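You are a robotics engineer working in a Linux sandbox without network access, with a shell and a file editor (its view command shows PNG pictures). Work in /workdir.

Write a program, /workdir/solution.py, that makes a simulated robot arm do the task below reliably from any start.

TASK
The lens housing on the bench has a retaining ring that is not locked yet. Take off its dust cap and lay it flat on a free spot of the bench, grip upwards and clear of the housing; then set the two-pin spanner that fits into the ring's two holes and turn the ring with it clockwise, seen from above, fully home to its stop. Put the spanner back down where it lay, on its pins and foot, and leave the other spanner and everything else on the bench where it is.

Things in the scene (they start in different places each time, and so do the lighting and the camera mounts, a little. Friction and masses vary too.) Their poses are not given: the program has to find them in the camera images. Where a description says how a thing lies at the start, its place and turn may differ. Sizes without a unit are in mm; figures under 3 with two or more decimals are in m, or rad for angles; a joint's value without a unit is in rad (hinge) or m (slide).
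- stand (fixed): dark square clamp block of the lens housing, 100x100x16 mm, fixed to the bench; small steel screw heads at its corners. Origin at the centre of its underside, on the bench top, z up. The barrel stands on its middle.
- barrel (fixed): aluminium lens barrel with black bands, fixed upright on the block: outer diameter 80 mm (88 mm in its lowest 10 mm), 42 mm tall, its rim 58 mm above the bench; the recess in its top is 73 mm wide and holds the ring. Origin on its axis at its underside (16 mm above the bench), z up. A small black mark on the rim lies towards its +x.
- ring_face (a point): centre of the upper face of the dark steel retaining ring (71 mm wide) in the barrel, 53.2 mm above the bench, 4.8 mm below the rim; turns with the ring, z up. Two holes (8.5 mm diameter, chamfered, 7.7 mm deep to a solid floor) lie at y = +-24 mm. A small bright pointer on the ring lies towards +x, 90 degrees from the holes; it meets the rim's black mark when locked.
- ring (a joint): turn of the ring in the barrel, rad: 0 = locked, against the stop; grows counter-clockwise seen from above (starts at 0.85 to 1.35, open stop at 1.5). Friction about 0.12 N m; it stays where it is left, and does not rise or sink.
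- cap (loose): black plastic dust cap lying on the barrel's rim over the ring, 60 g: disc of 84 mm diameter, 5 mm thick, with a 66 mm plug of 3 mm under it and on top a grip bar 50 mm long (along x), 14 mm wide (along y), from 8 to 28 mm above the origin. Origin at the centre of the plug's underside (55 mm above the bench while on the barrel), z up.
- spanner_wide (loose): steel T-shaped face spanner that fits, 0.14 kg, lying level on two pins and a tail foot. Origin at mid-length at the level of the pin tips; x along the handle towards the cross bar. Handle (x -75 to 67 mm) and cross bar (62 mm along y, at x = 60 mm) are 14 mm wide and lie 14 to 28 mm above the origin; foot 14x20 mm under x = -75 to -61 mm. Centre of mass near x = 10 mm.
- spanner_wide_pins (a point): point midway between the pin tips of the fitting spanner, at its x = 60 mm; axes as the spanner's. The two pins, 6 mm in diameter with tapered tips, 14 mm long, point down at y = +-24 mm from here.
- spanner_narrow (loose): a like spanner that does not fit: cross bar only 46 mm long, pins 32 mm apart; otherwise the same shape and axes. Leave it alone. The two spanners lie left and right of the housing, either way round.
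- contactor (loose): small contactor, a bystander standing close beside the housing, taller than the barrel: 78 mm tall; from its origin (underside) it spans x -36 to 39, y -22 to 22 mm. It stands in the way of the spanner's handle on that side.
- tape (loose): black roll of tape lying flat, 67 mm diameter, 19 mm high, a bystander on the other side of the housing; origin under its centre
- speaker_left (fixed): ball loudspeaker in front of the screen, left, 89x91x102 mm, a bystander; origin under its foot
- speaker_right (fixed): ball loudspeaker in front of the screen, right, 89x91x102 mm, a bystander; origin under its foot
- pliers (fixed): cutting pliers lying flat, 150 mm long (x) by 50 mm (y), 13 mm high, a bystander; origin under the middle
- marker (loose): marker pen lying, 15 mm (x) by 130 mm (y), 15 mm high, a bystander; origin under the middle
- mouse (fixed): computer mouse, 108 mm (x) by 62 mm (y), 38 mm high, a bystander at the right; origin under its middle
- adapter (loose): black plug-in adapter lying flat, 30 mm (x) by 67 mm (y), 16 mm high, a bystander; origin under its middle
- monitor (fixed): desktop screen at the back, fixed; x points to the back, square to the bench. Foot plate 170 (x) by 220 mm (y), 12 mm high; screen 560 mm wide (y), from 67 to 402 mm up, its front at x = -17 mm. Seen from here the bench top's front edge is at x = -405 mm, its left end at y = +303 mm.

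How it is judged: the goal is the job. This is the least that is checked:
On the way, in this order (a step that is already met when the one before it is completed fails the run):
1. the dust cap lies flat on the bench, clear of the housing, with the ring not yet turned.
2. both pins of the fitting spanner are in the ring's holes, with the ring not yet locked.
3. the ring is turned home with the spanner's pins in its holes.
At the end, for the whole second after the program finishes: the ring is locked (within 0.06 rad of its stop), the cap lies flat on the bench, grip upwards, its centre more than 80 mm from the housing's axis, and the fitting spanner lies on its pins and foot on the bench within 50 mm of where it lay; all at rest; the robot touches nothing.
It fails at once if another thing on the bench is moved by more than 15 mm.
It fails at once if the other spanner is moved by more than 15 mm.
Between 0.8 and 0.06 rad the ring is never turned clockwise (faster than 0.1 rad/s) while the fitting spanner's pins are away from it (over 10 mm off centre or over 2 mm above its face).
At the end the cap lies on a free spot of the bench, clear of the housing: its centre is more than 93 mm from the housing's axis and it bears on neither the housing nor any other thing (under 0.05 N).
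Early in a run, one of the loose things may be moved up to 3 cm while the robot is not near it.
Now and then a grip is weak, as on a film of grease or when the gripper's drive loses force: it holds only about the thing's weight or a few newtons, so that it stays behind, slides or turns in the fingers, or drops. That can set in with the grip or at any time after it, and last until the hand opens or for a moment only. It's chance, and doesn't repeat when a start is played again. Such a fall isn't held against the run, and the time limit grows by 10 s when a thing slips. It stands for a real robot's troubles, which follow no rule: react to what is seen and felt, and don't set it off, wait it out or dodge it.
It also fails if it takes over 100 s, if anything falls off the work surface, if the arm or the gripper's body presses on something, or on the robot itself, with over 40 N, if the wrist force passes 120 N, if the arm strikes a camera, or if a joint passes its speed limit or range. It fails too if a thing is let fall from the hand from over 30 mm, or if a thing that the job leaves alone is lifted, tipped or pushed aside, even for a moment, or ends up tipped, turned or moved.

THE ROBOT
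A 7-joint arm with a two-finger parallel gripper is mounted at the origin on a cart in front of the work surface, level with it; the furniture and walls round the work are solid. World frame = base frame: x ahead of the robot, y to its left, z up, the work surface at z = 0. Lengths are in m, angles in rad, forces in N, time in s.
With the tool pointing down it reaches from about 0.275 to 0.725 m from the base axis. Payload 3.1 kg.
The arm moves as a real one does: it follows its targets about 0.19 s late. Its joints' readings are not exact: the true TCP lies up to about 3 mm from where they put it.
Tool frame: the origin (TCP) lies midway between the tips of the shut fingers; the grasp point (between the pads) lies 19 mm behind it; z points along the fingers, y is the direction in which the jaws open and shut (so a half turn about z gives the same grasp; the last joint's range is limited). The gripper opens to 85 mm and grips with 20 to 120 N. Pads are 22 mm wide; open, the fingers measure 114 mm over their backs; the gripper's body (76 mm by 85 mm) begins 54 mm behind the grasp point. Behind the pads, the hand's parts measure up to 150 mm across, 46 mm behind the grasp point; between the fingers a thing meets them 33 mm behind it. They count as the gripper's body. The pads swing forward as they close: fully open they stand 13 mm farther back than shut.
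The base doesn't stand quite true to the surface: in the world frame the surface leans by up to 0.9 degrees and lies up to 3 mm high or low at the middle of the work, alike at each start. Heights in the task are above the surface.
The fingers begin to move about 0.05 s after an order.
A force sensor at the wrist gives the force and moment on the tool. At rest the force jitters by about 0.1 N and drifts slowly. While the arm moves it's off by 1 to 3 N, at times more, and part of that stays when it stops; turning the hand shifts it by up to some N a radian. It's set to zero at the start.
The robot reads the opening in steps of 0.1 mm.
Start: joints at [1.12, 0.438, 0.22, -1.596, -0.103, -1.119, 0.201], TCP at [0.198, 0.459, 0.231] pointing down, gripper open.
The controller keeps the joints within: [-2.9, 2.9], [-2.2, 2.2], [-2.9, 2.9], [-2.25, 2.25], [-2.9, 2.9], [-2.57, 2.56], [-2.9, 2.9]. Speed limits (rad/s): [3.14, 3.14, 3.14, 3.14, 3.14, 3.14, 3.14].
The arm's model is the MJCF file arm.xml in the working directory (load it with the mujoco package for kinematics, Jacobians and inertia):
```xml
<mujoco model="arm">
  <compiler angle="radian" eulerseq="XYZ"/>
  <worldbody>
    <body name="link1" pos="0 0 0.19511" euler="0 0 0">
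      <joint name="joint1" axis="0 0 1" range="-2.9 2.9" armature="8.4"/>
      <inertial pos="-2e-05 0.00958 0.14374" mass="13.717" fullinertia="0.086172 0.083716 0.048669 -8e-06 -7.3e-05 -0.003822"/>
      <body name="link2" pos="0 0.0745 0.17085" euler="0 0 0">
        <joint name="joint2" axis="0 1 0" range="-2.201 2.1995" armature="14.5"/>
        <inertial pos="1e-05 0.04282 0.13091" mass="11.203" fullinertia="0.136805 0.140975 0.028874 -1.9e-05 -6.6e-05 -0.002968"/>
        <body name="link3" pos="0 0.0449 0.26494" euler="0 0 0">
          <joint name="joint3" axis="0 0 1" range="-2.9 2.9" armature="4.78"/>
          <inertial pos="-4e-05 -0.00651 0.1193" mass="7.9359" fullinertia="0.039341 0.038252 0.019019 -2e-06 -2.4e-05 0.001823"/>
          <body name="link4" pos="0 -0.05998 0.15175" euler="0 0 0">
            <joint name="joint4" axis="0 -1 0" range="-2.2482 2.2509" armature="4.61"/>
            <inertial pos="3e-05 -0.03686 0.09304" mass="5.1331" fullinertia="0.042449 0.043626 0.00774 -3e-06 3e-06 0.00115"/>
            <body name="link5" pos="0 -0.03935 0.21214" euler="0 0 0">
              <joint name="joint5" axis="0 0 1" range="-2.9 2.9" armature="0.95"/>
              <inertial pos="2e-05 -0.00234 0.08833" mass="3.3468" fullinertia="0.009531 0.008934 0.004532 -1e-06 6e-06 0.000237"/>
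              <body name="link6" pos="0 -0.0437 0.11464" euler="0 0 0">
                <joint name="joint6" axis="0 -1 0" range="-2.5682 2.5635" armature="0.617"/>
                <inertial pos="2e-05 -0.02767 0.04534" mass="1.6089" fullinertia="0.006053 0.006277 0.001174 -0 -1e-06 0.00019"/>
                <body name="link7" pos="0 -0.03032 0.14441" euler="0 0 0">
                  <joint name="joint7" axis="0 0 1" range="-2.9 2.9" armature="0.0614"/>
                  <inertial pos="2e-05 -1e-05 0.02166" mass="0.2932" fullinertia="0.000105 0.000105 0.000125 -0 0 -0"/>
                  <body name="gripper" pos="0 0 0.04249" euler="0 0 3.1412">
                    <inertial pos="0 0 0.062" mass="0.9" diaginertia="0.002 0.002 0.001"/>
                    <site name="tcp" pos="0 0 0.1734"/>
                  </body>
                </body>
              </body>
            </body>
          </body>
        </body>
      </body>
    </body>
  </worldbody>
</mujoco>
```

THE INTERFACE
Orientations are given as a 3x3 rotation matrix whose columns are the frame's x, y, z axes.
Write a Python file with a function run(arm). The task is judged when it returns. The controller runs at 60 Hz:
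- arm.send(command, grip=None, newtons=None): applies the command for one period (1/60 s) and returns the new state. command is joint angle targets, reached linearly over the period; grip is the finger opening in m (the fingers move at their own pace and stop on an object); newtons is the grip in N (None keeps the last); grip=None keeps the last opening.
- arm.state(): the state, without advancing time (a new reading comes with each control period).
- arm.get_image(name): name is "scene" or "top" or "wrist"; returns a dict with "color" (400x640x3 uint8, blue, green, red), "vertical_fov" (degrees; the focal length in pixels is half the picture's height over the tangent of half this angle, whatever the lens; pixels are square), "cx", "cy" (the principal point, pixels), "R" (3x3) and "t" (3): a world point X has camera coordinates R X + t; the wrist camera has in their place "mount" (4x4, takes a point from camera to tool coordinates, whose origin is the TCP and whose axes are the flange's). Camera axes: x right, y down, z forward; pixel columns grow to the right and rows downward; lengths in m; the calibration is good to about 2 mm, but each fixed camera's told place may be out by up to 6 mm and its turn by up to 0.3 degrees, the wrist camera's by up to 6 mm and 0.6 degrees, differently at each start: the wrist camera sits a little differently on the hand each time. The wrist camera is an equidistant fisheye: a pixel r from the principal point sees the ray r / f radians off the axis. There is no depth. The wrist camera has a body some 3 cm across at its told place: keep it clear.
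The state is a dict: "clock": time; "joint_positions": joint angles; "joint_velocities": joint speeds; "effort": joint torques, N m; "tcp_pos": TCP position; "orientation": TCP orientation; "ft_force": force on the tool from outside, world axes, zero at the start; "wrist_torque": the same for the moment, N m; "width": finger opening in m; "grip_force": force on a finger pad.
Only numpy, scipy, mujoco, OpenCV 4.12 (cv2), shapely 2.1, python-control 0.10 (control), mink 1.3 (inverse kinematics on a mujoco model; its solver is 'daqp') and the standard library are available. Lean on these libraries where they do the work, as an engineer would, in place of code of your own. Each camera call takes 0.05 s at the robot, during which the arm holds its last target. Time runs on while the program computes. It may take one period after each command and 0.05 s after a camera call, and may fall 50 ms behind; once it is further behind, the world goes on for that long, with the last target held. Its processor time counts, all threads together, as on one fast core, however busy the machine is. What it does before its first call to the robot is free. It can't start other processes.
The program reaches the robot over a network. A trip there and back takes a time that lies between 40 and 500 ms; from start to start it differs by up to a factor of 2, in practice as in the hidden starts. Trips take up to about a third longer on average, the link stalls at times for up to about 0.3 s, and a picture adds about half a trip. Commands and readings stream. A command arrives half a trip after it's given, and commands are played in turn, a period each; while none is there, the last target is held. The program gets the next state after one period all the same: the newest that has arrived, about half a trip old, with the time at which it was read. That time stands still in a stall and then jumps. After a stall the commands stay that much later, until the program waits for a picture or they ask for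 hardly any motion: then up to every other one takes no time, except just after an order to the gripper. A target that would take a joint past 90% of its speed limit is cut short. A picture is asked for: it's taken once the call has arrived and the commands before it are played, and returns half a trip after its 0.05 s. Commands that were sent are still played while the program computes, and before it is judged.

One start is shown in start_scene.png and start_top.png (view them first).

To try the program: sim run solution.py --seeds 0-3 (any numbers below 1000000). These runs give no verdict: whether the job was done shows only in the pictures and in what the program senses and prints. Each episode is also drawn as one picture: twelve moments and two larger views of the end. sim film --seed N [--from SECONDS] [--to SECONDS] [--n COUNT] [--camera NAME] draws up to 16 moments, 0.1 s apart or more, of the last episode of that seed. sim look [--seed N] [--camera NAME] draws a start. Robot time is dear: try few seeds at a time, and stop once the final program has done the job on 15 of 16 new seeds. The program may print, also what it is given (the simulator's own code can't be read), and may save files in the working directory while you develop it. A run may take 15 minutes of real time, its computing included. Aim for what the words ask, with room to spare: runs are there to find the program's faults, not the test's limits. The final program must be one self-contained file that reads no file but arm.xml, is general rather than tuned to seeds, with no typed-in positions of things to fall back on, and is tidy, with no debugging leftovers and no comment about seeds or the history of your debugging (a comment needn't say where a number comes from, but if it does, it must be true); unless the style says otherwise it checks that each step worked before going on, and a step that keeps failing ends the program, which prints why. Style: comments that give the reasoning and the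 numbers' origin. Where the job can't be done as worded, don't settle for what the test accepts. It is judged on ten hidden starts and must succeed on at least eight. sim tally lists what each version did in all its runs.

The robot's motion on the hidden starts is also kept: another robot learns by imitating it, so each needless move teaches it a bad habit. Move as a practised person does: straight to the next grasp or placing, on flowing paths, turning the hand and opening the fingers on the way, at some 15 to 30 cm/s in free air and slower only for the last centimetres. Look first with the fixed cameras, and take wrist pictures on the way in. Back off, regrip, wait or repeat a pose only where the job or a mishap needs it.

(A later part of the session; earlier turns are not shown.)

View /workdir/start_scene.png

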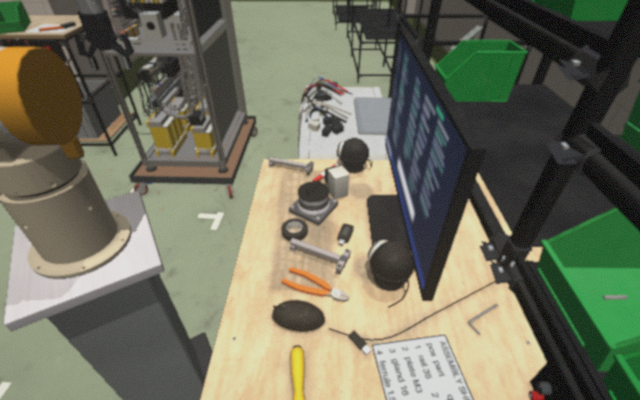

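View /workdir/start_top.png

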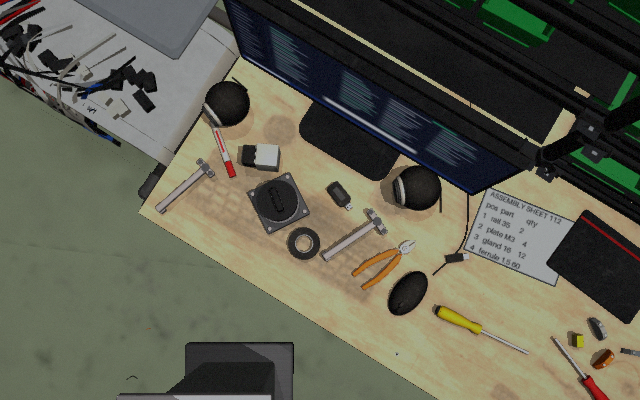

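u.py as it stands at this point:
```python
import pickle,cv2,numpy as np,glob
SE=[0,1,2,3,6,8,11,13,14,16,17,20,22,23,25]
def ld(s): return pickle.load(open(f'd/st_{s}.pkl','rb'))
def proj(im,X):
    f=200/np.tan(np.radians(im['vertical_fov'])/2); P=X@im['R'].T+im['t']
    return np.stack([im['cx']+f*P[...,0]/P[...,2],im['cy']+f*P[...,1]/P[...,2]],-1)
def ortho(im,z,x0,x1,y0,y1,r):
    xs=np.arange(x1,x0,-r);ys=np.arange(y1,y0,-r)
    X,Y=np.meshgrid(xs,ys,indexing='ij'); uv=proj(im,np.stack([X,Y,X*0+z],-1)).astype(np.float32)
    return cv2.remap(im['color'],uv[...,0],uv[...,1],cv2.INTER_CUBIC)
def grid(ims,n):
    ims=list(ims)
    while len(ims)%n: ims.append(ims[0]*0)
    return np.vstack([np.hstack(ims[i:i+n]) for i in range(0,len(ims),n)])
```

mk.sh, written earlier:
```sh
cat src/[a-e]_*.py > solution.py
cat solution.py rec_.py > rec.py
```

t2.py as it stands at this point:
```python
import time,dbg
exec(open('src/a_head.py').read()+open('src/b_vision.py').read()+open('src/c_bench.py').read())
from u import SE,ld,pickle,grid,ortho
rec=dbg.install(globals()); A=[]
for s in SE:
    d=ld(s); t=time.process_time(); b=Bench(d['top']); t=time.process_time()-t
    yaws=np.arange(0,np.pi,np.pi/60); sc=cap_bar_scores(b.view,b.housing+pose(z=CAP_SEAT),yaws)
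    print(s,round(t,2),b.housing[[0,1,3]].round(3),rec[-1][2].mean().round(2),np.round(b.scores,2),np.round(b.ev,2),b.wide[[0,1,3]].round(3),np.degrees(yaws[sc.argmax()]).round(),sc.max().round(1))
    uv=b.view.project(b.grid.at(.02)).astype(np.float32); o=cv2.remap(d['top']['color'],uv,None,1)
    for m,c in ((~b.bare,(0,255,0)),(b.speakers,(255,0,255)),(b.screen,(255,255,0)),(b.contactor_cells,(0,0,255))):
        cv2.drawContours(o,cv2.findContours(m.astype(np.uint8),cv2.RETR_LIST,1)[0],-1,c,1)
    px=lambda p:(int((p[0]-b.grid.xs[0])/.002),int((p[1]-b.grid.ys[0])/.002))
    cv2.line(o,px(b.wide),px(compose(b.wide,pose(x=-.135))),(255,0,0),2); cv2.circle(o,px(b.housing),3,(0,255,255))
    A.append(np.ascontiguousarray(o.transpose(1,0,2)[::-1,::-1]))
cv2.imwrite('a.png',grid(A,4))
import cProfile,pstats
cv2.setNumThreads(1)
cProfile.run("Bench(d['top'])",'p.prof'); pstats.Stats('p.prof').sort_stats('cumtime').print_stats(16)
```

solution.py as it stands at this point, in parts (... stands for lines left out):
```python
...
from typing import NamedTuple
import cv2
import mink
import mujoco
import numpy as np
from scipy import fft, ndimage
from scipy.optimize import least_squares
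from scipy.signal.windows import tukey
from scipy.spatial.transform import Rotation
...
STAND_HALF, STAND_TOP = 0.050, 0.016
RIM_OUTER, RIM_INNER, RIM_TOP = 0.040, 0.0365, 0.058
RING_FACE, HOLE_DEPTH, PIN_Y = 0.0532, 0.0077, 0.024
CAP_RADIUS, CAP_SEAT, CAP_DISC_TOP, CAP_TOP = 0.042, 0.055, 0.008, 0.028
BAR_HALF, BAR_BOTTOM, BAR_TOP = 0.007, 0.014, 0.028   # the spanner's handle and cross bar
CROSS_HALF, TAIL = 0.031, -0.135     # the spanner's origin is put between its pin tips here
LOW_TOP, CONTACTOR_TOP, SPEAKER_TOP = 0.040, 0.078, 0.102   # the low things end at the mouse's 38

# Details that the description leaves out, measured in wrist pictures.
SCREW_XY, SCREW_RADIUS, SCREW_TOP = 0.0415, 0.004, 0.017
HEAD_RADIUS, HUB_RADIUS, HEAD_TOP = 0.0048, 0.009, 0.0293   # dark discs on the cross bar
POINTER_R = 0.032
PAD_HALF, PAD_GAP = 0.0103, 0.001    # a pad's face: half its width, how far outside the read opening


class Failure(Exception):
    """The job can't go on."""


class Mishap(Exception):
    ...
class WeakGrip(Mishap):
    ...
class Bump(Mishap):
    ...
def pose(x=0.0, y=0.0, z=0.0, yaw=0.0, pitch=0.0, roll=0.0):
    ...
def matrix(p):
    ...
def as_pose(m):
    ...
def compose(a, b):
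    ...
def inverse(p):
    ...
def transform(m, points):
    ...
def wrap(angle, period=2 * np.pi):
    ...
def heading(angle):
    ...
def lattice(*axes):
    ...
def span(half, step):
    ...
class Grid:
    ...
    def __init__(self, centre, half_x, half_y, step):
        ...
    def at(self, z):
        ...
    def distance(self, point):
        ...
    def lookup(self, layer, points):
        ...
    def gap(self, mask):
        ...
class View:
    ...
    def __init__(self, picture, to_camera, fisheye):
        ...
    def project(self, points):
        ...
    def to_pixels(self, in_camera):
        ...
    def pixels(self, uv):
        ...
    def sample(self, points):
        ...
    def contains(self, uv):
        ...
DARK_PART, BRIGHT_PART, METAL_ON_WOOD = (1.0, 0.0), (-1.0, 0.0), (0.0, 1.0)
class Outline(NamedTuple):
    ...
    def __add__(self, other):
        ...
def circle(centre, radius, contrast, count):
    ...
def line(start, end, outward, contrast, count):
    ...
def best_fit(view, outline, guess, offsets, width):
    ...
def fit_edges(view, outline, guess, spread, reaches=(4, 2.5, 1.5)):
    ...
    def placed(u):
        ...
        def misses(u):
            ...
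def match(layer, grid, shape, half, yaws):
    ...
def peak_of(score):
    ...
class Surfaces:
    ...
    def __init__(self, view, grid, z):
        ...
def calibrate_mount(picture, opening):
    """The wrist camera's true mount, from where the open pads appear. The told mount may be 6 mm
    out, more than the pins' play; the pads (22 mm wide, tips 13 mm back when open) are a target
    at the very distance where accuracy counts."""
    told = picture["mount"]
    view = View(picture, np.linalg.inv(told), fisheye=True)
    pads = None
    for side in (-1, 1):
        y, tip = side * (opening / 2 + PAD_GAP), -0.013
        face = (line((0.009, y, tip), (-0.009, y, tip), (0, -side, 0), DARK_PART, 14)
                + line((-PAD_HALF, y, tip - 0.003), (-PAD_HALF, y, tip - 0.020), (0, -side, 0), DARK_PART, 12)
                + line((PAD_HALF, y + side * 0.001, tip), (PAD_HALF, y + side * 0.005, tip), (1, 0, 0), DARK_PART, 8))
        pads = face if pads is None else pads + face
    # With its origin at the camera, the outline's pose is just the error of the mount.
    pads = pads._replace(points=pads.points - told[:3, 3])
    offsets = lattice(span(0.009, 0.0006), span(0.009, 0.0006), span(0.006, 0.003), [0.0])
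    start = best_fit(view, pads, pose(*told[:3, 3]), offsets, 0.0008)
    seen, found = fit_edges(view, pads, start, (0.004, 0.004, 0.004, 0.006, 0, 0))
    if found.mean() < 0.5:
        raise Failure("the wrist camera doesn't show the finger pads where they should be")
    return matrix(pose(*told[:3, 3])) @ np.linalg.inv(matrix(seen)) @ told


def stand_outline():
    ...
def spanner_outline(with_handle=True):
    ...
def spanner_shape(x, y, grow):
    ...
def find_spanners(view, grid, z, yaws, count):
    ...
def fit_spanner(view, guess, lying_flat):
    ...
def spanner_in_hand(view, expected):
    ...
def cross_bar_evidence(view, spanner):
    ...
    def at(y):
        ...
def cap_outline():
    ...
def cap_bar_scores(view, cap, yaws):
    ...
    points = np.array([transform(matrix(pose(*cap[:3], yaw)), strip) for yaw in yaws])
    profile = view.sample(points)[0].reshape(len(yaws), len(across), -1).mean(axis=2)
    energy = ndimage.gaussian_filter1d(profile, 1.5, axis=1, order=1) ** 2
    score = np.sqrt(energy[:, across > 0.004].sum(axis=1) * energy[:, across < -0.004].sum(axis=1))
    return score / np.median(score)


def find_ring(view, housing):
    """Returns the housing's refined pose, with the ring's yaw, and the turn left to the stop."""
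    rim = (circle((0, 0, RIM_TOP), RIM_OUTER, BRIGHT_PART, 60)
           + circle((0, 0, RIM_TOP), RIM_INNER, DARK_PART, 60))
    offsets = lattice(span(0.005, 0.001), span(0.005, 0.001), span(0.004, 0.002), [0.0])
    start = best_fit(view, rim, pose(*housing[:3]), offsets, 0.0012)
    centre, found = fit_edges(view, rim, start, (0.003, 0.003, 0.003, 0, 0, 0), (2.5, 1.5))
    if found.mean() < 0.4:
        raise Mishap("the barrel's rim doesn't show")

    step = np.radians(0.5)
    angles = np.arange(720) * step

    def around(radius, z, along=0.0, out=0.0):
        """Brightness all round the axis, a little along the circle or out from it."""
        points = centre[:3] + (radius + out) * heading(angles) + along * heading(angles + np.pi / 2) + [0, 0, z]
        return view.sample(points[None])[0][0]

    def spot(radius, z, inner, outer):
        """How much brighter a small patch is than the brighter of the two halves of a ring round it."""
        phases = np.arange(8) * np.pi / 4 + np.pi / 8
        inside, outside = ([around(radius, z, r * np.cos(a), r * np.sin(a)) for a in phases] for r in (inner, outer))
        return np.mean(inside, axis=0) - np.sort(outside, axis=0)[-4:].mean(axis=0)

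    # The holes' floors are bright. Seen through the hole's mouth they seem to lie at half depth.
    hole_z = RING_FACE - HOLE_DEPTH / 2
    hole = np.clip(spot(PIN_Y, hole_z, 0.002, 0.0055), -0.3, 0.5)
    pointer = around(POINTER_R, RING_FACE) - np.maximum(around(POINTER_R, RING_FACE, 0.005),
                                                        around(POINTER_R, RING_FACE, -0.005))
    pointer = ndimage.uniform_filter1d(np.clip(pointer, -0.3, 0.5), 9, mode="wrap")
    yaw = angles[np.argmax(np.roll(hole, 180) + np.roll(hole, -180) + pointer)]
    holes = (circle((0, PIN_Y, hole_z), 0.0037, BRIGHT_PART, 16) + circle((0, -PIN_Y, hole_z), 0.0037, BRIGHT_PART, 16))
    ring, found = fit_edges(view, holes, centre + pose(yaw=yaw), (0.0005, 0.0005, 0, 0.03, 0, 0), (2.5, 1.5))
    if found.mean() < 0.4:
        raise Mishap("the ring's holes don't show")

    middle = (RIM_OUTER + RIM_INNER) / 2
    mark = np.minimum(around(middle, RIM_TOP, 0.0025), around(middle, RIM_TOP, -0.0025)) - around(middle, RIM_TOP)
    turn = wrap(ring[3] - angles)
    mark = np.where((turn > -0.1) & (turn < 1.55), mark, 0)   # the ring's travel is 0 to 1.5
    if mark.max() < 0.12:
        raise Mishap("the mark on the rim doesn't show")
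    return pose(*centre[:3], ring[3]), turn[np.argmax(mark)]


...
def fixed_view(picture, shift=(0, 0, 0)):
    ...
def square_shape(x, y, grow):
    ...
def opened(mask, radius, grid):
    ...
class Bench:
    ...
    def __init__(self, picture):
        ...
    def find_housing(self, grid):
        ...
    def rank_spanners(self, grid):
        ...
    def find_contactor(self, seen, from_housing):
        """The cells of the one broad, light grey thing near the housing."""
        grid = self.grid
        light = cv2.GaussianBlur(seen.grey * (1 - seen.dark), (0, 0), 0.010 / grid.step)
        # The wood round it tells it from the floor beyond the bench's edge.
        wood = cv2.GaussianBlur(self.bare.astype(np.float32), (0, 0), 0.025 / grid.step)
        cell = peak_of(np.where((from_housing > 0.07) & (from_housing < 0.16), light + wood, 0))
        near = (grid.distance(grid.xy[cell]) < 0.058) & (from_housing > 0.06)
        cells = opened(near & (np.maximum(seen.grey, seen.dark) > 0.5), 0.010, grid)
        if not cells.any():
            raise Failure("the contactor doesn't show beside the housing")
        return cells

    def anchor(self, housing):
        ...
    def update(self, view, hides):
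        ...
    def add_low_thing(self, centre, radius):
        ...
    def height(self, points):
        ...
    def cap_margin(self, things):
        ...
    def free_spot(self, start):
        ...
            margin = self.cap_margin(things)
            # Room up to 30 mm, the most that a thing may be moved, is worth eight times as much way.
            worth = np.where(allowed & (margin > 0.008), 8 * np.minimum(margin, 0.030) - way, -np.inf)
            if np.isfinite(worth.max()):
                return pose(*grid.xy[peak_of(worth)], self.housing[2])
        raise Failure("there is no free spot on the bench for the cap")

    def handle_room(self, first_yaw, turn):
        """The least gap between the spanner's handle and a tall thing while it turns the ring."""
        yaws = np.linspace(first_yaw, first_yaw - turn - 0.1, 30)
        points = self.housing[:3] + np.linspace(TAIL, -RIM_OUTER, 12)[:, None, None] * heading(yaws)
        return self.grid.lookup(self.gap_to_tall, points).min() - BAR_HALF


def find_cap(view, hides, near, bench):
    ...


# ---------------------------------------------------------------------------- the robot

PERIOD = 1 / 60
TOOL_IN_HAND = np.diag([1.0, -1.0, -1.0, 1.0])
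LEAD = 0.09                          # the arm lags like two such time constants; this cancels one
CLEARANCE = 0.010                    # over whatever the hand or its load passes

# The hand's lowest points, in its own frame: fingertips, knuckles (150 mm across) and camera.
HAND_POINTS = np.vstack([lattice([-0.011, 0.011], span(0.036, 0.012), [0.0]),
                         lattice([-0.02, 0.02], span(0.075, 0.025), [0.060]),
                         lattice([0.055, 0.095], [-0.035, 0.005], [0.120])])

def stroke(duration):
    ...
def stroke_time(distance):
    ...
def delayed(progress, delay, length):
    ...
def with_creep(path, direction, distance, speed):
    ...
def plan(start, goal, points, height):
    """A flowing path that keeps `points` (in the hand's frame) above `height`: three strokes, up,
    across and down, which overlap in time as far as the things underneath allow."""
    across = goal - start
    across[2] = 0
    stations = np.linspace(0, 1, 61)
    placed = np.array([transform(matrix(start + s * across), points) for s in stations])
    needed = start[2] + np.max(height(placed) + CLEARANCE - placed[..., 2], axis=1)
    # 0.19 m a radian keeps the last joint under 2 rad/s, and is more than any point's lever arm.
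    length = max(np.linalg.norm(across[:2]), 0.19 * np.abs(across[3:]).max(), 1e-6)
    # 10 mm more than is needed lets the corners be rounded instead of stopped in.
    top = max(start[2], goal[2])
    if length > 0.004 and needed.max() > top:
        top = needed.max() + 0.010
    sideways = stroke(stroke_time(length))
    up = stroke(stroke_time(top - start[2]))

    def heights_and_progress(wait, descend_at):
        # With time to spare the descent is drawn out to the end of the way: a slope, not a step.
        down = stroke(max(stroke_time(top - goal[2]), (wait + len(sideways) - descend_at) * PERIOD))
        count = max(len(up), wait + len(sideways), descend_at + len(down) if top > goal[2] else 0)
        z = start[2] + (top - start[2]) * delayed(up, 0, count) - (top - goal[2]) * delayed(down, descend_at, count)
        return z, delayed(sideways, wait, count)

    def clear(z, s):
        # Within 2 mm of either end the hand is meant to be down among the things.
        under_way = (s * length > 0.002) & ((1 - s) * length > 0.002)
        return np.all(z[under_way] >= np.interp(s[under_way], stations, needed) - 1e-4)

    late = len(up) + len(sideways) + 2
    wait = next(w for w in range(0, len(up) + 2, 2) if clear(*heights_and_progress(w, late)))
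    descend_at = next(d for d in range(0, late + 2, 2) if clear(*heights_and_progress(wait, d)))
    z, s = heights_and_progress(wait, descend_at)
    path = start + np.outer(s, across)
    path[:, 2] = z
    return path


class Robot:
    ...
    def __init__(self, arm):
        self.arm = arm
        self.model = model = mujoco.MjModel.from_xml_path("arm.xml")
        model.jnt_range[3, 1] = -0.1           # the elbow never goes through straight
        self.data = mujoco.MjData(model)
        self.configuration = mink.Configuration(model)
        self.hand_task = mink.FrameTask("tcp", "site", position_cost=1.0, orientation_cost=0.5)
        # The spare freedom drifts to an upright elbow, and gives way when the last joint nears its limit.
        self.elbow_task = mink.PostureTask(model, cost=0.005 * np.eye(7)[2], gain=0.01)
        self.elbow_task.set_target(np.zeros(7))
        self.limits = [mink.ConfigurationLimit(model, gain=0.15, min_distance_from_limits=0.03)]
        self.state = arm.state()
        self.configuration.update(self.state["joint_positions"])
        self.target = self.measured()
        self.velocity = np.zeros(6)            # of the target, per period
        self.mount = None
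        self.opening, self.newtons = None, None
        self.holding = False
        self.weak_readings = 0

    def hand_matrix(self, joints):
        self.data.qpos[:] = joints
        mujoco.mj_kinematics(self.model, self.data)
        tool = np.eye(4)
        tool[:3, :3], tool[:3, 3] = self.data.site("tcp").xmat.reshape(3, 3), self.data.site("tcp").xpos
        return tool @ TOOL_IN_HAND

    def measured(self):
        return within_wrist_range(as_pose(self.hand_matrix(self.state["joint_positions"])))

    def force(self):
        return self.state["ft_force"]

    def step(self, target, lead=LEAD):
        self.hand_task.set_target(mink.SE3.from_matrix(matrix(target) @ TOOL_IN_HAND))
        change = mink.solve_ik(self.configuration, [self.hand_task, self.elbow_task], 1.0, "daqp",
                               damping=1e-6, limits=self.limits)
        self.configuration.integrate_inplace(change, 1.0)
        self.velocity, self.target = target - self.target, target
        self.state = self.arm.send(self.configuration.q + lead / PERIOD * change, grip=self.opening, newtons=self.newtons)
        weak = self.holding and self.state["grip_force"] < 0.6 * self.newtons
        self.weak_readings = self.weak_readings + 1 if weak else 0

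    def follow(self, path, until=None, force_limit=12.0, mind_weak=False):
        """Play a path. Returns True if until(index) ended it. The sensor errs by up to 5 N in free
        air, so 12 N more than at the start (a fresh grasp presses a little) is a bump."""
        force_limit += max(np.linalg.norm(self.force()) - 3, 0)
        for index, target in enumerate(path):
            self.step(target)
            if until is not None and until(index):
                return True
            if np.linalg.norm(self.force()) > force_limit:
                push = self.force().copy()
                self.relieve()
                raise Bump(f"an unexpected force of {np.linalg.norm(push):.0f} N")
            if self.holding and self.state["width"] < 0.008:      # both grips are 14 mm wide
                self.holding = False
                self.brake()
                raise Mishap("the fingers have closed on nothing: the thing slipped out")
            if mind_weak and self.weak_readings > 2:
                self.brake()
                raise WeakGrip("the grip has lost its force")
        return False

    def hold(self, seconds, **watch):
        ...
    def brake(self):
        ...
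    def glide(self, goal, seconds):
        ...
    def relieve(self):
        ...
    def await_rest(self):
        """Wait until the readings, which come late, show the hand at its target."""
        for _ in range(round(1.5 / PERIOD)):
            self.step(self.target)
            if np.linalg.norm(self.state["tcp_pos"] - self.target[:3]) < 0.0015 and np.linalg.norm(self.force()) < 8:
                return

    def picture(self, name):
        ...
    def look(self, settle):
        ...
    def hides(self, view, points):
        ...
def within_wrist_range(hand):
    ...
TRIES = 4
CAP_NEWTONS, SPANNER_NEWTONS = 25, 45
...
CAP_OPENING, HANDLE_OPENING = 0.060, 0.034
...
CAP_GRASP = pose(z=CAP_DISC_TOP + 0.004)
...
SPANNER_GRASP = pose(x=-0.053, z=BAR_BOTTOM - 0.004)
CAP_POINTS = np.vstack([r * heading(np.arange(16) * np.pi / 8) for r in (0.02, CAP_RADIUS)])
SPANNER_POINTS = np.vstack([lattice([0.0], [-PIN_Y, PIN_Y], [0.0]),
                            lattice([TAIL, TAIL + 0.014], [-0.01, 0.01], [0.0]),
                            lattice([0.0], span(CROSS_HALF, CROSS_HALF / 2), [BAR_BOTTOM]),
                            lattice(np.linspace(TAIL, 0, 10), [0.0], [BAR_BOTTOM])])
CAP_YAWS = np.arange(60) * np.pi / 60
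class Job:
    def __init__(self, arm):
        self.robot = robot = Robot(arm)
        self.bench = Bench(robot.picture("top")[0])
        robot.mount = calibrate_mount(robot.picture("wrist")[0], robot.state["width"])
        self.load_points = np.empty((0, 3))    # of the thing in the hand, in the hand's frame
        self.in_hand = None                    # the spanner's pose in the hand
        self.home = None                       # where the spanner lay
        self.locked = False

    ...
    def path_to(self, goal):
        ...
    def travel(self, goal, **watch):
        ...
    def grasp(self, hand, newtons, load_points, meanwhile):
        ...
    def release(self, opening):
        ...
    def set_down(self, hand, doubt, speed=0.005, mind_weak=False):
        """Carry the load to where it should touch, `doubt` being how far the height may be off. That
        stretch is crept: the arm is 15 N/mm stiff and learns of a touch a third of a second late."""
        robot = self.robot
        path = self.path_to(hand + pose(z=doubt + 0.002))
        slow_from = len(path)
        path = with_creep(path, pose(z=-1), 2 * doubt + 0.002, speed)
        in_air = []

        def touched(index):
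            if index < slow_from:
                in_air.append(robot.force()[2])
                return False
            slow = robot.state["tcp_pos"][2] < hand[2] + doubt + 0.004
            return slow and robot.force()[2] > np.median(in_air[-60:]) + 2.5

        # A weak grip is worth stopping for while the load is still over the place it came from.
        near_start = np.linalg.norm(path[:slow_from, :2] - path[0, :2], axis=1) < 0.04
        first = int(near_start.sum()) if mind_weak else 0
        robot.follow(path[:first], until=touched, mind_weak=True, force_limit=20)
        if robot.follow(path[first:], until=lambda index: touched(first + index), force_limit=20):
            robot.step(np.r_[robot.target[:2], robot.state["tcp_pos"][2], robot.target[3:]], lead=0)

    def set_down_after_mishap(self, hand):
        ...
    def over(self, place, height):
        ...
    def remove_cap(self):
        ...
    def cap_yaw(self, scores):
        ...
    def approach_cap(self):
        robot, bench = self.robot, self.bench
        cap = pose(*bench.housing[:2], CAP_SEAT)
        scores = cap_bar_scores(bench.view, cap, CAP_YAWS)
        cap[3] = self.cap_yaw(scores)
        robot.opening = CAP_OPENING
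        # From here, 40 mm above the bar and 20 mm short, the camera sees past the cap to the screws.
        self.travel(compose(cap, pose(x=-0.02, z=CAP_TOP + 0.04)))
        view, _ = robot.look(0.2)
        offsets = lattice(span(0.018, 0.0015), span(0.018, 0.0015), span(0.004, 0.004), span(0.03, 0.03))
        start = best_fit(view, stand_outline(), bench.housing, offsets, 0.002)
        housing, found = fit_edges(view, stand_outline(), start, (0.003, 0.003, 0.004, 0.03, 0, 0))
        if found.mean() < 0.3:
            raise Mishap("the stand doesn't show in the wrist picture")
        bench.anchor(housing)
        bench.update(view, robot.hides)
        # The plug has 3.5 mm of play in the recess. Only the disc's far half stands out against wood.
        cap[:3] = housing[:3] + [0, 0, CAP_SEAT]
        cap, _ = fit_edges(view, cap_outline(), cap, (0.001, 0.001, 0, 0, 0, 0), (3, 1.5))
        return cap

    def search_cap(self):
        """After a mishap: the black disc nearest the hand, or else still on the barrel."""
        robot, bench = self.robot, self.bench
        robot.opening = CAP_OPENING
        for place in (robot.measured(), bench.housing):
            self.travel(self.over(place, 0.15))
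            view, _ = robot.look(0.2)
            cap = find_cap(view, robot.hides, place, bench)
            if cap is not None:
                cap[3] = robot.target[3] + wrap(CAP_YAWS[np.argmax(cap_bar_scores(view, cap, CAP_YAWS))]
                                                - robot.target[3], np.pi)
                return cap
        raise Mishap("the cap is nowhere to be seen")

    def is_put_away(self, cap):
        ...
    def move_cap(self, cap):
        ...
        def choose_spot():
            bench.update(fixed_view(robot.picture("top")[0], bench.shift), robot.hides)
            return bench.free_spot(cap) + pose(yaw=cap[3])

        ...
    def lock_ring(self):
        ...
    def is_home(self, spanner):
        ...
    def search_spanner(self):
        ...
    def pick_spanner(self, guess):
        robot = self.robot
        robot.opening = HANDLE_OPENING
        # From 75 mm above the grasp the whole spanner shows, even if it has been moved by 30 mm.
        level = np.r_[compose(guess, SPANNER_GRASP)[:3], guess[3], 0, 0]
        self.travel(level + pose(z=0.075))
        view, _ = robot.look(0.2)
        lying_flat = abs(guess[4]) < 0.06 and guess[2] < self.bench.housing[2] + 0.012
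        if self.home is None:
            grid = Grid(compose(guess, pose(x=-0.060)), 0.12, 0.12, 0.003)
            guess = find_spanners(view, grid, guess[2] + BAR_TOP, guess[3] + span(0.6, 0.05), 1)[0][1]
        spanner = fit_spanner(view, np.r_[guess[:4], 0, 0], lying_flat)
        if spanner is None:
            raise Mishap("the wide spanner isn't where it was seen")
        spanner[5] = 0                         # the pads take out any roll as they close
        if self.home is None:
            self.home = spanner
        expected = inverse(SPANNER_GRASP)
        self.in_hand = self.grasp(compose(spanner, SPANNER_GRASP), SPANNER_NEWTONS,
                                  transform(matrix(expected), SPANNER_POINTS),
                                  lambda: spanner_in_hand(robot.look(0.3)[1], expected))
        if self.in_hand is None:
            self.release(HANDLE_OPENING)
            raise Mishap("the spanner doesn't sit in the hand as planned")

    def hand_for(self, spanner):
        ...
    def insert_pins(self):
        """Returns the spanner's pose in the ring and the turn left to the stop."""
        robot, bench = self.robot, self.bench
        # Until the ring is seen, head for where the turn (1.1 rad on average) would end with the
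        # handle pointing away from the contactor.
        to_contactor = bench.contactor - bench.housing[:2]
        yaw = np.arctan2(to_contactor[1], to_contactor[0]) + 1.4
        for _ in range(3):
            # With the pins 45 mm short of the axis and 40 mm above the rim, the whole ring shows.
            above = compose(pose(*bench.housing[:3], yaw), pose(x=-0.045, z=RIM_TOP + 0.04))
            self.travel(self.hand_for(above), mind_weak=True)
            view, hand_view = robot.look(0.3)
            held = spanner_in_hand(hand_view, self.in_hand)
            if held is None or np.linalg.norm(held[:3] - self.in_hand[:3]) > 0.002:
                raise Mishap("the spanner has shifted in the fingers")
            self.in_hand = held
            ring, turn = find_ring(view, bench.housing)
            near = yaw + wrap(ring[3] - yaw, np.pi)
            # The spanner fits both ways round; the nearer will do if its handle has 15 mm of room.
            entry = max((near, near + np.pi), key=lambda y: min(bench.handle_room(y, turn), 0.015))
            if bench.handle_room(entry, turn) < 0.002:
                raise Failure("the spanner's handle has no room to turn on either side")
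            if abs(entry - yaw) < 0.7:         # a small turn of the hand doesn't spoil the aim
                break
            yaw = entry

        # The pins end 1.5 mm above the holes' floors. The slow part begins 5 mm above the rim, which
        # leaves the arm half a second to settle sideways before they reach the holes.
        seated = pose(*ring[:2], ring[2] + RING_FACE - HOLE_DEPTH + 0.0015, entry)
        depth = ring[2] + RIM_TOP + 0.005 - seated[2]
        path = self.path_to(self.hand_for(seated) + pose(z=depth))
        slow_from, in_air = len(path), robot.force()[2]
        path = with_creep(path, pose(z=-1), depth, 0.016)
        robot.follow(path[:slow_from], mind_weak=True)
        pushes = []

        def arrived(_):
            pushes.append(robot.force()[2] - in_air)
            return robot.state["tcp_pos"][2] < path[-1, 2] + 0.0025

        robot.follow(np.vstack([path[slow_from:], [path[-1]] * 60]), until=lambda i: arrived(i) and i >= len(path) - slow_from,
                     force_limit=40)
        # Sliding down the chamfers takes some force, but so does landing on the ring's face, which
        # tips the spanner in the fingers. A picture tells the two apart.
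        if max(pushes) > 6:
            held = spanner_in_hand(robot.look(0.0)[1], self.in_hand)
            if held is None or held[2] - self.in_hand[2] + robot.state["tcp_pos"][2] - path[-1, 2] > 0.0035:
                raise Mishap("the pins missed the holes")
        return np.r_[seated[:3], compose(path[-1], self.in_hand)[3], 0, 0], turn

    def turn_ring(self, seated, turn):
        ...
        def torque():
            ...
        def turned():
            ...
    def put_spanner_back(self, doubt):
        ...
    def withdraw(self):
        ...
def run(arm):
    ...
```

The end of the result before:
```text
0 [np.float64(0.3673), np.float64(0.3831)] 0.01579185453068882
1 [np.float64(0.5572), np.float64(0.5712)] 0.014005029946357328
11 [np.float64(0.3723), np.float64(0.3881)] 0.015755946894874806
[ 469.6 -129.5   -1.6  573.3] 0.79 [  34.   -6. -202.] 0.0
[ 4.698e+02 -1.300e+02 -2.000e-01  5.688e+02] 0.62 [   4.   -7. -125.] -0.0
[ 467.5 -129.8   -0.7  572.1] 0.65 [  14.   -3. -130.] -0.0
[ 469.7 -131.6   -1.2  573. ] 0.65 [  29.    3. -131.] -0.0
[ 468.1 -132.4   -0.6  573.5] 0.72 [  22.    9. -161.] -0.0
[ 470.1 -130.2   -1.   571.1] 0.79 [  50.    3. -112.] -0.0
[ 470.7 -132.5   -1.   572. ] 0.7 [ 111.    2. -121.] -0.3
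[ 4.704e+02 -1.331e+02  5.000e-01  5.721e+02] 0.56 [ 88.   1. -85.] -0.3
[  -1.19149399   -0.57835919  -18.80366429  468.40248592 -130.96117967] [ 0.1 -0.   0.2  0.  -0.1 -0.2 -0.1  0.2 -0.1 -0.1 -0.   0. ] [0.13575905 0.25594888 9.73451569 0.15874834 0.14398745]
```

```bash
cd /workdir; python - <<'E'
import re
s=open('src/a_head.py').read()
s=s.replace("PAD_HALF, PAD_GAP = 0.0103, 0.001    # a pad's face: half its width, how far outside the read opening",
"PAD_FRONT, PAD_BACK = 0.0086, -0.012   # a pad's edges along the hand's x, as the camera sees them\nPAD_GAP = 0.001                      # its face is seen this far outside the opening that is read")
open('src/a_head.py','w').write(s)
s=open('src/b_vision.py').read()
s=s.replace("(-PAD_HALF,","(PAD_BACK,").replace("(PAD_HALF,","(PAD_FRONT,").replace("line((0.009, y, tip), (-0.009, y, tip)","line((PAD_FRONT - 0.002, y, tip), (PAD_BACK + 0.002, y, tip)")
a=s.index("def find_ring")
s=s[:a]+'''RING_ANGLES = np.radians(np.arange(0, 360, 0.5))


def around(view, centre, radius, z, along=0.0, out=0.0):
    """Brightness all round the housing's axis, optionally a little along the circle or out from it."""
    points = (radius + out) * heading(RING_ANGLES) + along * heading(RING_ANGLES + np.pi / 2)
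    return view.sample((centre[:3] + points + [0, 0, z])[None])[0][0]


def find_ring(view, housing):
    """The housing's pose made exact on its bright rim, with the yaw of the ring's pointer; or None."""
    rim = (circle((0, 0, RIM_TOP), RIM_OUTER, BRIGHT_PART, 60)
           + circle((0, 0, RIM_TOP), RIM_INNER, DARK_PART, 60))
    offsets = lattice(span(0.005, 0.001), span(0.005, 0.001), span(0.004, 0.002), [0.0])
    start = best_fit(view, rim, pose(*housing[:3]), offsets, 0.0012)
    centre, on_rim = fit_edges(view, rim, start, (0.003, 0.003, 0.003, 0, 0, 0), (2.5, 1.5))

    # The holes' floors are bright, and seen through the mouth they seem to lie at half depth. The
    # ring has bright streaks too, so a hole must outshine even the brighter half of its surround.
    hole_z = RING_FACE - HOLE_DEPTH / 2
    inside, outside = ([around(view, centre, PIN_Y, hole_z, r * np.cos(a), r * np.sin(a))
                        for a in (np.arange(8) + 0.5) * np.pi / 4] for r in (0.002, 0.0055))
    hole = np.clip(np.mean(inside, axis=0) - np.sort(outside, axis=0)[-4:].mean(axis=0), -0.3, 0.5)
    before, on, after = (around(view, centre, POINTER_R, RING_FACE, d) for d in (-0.005, 0, 0.005))
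    pointer = ndimage.uniform_filter1d(np.clip(on - np.maximum(before, after), -0.3, 0.5), 9, mode="wrap")
    quarter = len(RING_ANGLES) // 4
    yaw = RING_ANGLES[np.argmax(np.roll(hole, quarter) + np.roll(hole, -quarter) + pointer)]
    holes = circle((0, PIN_Y, hole_z), 0.0037, BRIGHT_PART, 16) + circle((0, -PIN_Y, hole_z), 0.0037, BRIGHT_PART, 16)
    ring, on_holes = fit_edges(view, holes, centre + pose(yaw=yaw), (0.0005, 0.0005, 0, 0.03, 0, 0), (2.5, 1.5))
    return pose(*centre[:3], ring[3]) if min(on_rim.mean(), on_holes.mean()) > 0.4 else None


def turn_to_stop(view, ring):
    """The angle from the pointer to the black mark on the rim, or None if the mark doesn't show."""
    before, on, after = (around(view, ring, (RIM_OUTER + RIM_INNER) / 2, RIM_TOP, d) for d in (-0.0025, 0, 0.0025))
    turn = wrap(ring[3] - RING_ANGLES)
    mark = np.where((turn > -0.1) & (turn < 1.55), np.minimum(before, after) - on, 0)   # the travel is 0 to 1.5
    return turn[np.argmax(mark)] if mark.max() > 0.12 else None

'''
open('src/b_vision.py','w').write(s)

s=open('src/c_bench.py').read()
a=s.index("        light = cv2.Gauss"); b=s.index("        near = (grid.dist")
s=s[:a]+'''        # The floor is grey too, so only the bench counts: the hull of the largest stretch of wood.
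        labels, _ = ndimage.label(self.bare)
        wood = labels == 1 + np.argmax(np.bincount(labels.ravel())[1:])
        on_bench = cv2.fillConvexPoly(np.zeros_like(seen.grey), cv2.convexHull(cv2.findNonZero(np.uint8(wood))), 1)
        light = cv2.GaussianBlur(seen.grey * (1 - seen.dark) * on_bench, (0, 0), 0.010 / grid.step)
        cell = peak_of(light * (from_housing > 0.07) * (from_housing < 0.17))
'''+s[b:]
s=s.replace('''    def handle_room(self''','''    def entry_yaw(self, ring_yaw, turn, preferred):
        """The spanner fits both ways round. Take the way nearer the preferred yaw, unless its handle
        has less than 40 mm of room (more than a thing may be moved) and the other way has more."""
        near = preferred + wrap(ring_yaw - preferred, np.pi)
        return max((near, near + np.pi), key=lambda yaw: min(self.handle_room(yaw, turn), 0.04))

    def handle_room(self''')
open('src/c_bench.py','w').write(s)

s=open('src/d_robot.py').read()
s=s.replace('''        self.state = arm.state()
''','''        self.joint_error = np.zeros(7)         # true angles less the readings
        self.state = arm.state()
''',1)
s=s.replace("self.data.qpos[:] = joints","self.data.qpos[:] = joints + self.joint_error")
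s=s.replace("        self.state = self.arm.send(self.configuration.q + lead / PERIOD * change, grip","        command = self.configuration.q + lead / PERIOD * change - self.joint_error\n        self.state = self.arm.send(command, grip")
s=s.replace('''    def force(self):''','''    def correct_yaw(self, error):
        """The hand's yaw is `error` less than was thought: book it to the last joint, without moving.
        Returns the matrix that corrects what the wrist camera has just seen."""
        before = matrix(self.target)
        change = error * np.eye(7)[6]
        self.joint_error += change
        self.configuration.update(self.configuration.q + change)
        self.target = self.target - pose(yaw=error)
        return matrix(self.target) @ np.linalg.inv(before)

    def force(self):''')
s=s.replace("force_limit=12.0","force_limit=20.0").replace('''The sensor errs by up to 5 N in free
        air, so 12 N more than at the start (a fresh grasp presses a little) is a bump."""
        force_limit += max(np.linalg.norm(self.force()) - 3, 0)''','''In free air, with the hand turned, the
        sensor errs by up to 10 N; 20 N more than at the start (a fresh grasp presses) is a bump."""
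        force_limit += np.linalg.norm(self.force())''')
s=s.replace(" and np.linalg.norm(self.force()) < 8:",":")
open('src/d_robot.py','w').write(s)

s=open('src/e_job.py').read()
a=s.index("        bench.anchor(housing)"); b=s.index("    def search_cap")
s=s[:a]+'''        # The plug has 3.5 mm of play in the recess, so the cap is fitted on its own.
        cap[:3] = housing[:3] + [0, 0, CAP_SEAT]
        cap, _ = fit_edges(view, cap_outline(), cap, (0.001, 0.001, 0, 0, 0, 0), (3, 1.5))
        # The top camera knows the stand's yaw to 0.3 degrees; what the wrist camera sees otherwise is
        # the last joint's error. A degree of it would put the pins 1 mm to the side.
        correction = robot.correct_yaw(np.clip(housing[3] - bench.housing[3], -0.03, 0.03))
        bench.anchor(as_pose(correction @ matrix(housing)))
        view.to_camera = view.to_camera @ np.linalg.inv(correction)
        bench.update(view, robot.hides)
        return np.r_[transform(correction, cap[:3]), cap[3:]]

'''+s[b:]
s=s.replace('''            return bench.free_spot(cap) + pose(yaw=cap[3])
''','''            spot = bench.free_spot(cap)
            # The hand turns towards the spanner by as much as the way has time for.
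            most = np.linalg.norm(spot[:2] - cap[:2]) / LEVER
            return spot + pose(yaw=cap[3] + np.clip(bench.spanners[0][3] - cap[3], -most, most))
''')
s=s.replace(", force_limit=20)",")")
a=s.index("        self.in_hand = self.grasp("); b=s.index("        if self.in_hand is None:")
s=s[:a]+'''
        def look_round():
            """The arm is out of the top camera's way now, so the ring's yaw can be had in advance."""
            closing_since = robot.state["clock"]
            if self.ring_yaw is None:
                ring = find_ring(fixed_view(robot.picture("top")[0], self.bench.shift), self.bench.housing)
                self.ring_yaw = None if ring is None else ring[3]
            return spanner_in_hand(robot.look(closing_since + 0.3 - robot.state["clock"])[1], expected)

        self.in_hand = self.grasp(compose(spanner, SPANNER_GRASP), SPANNER_NEWTONS,
                                  transform(matrix(expected), SPANNER_POINTS), look_round)
'''+s[b:]
s=s.replace("        self.locked = False\n","        self.ring_yaw = None                   # as last seen\n        self.locked = False\n")
a=s.index("        # Until the ring is seen"); b=s.index("        for _ in range(3):")
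s=s[:a]+'''        # The turn is 1.1 rad on average. Halfway, the handle had best point away from the contactor.
        to_contactor = bench.contactor - bench.housing[:2]
        yaw = np.arctan2(to_contactor[1], to_contactor[0]) + 1.1 / 2
        if self.ring_yaw is not None:
            yaw = bench.entry_yaw(self.ring_yaw, 1.1, yaw)
'''+s[b:]
a=s.index("            ring, turn = find_ring"); b=s.index("            if bench.handle_room(entry")
s=s[:a]+'''            ring = find_ring(view, bench.housing)
            turn = None if ring is None else turn_to_stop(view, ring)
            if turn is None:                   # glare or the hand's shadow: they change with the view
                yaw -= 0.35
                continue
            self.ring_yaw = ring[3]
            entry = bench.entry_yaw(ring[3], turn, yaw)
'''+s[b:]
s=s.replace("            yaw = entry\n","            yaw = entry\n        else:\n            raise Mishap(\"the ring's holes and the rim's mark don't show\")\n").replace("abs(entry - yaw) < 0.7","abs(entry - yaw) < 0.5")
open('src/e_job.py','w').write(s)
s=open('src/d_robot.py').read()
s=s.replace("    # 0.19 m a radian keeps the last joint under 2 rad/s, and is more than any point's lever arm.\n","").replace("0.19 * np.abs","LEVER * np.abs")
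s=s.replace("CLEARANCE = 0.010 ","LEVER = 0.19                         # a radian counts as this much way: the last joint stays under 2 rad/s\nCLEARANCE = 0.010 ")
open('src/d_robot.py','w').write(s)
s=open('rec_.py').read()
a=s.index("    fr=G["); b=s.index("    try: _run")
s=s[:a]+'''    fr=G['turn_to_stop']
    def f3(v,ring):
        o=fr(v,ring); b=r.job.bench; c=b.contactor-b.housing[:2]; print('ring-housing',((ring-b.housing)[:3]*1e3).round(1),'yaw',round(ring[3],3),'top',r.job.ring_yaw and round(r.job.ring_yaw,3),'turn',o and round(o,3),'cdir',round(np.arctan2(c[1],c[0]),2),'room',[round(float(b.handle_room(ring[3]+k,o or 1.1)),3) for k in (0,np.pi)],'held',(r.job.in_hand*1e3).round(1)[:4],'twist',r.job.robot.joint_error[6].round(4)); return o
    G['turn_to_stop']=f3
'''+s[b:]
open('rec_.py','w').write(s)
E
sh mk.sh; cat > t2.py <<'E'
import time,dbg,sys
exec(open('solution.py').read())
from u import SE,ld,pickle,grid,ortho
A=[]
ref=ld(0)['top']
ims=[(s,ld(s)['top']) for s in SE]+[(f'L{i}',dict(ref,color=cv2.imread(f'pics/look_{i}.png'))) for i in range(1,26) if i not in SE]
for s,im in ims:
    b=Bench(im); sp=b.free_spot(b.housing); c=b.contactor-b.housing[:2]
    print(s,b.housing[[0,1,3]].round(3),len(b.spanners),round(np.arctan2(c[1],c[0]),2),np.hypot(*c).round(3),'margin',b.grid.lookup(b.cap_margin(~b.bare),sp[None,:3]).round(3))
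    uv=b.view.project(b.grid.at(.02)).astype(np.float32); o=cv2.remap(im['color'],uv,None,1)
    cv2.drawContours(o,cv2.findContours((b.gap_to_tall==0).astype(np.uint8),cv2.RETR_LIST,1)[0],-1,(0,0,255),1)
    px=lambda p:(int((p[0]-b.grid.xs[0])/.002),int((p[1]-b.grid.ys[0])/.002))
    cv2.line(o,px(b.spanners[0]),px(compose(b.spanners[0],pose(x=-.135))),(255,0,0),2); cv2.circle(o,px(sp),21,(0,160,0),2)
    A.append(np.ascontiguousarray(o.transpose(1,0,2)[::-1,::-1])[10:320,80:460])
cv2.imwrite('a.png',grid(A,5))
E
python t2.py
```

View /workdir/a.png

```text
0 [ 0.54  -0.081  0.367] 2 0.24 0.094 margin [0.028]
1 [ 0.463 -0.123  0.557] 2 -2.56 0.105 margin [0.03]
2 [ 0.467 -0.159  0.407] 2 -2.57 0.105 margin [0.029]
3 [ 0.492 -0.148  0.485] 2 -2.64 0.1 margin [0.03]
6 [ 0.494 -0.199  0.446] 2 0.5 0.097 margin [0.03]
8 [ 0.488 -0.134  0.565] 2 0.54 0.094 margin [0.028]
11 [ 0.461 -0.157  0.372] 2 0.32 0.096 margin [0.03]
13 [ 0.455 -0.145  0.563] 2 -2.59 0.101 margin [0.03]
14 [ 0.45  -0.183  0.544] 2 -2.68 0.1 margin [0.026]
16 [ 0.486 -0.26   0.439] 2 -2.81 0.104 margin [0.019]
17 [ 0.52  -0.219  0.439] 2 0.4 0.096 margin [0.03]
20 [ 0.471 -0.141  0.482] 2 -2.56 0.104 margin [0.026]
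22 [ 0.461 -0.164  0.495] 2 -2.52 0.104 margin [0.03]
23 [ 0.517 -0.163  0.386] 2 0.35 0.098 margin [0.03]
25 [ 0.496 -0.177  0.444] 2 0.37 0.096 margin [0.03]
L4 [ 0.491 -0.154  0.454] 2 0.49 0.096 margin [0.03]
Traceback (most recent call last):
  File "/workdir/t2.py", line 8, in <module>
    b=Bench(im); sp=b.free_spot(b.housing); c=b.contactor-b.housing[:2]
  File "<string>", line 501, in __init__
  File "<string>", line 532, in find_housing
Failure: the lens housing doesn't show in the top picture
```

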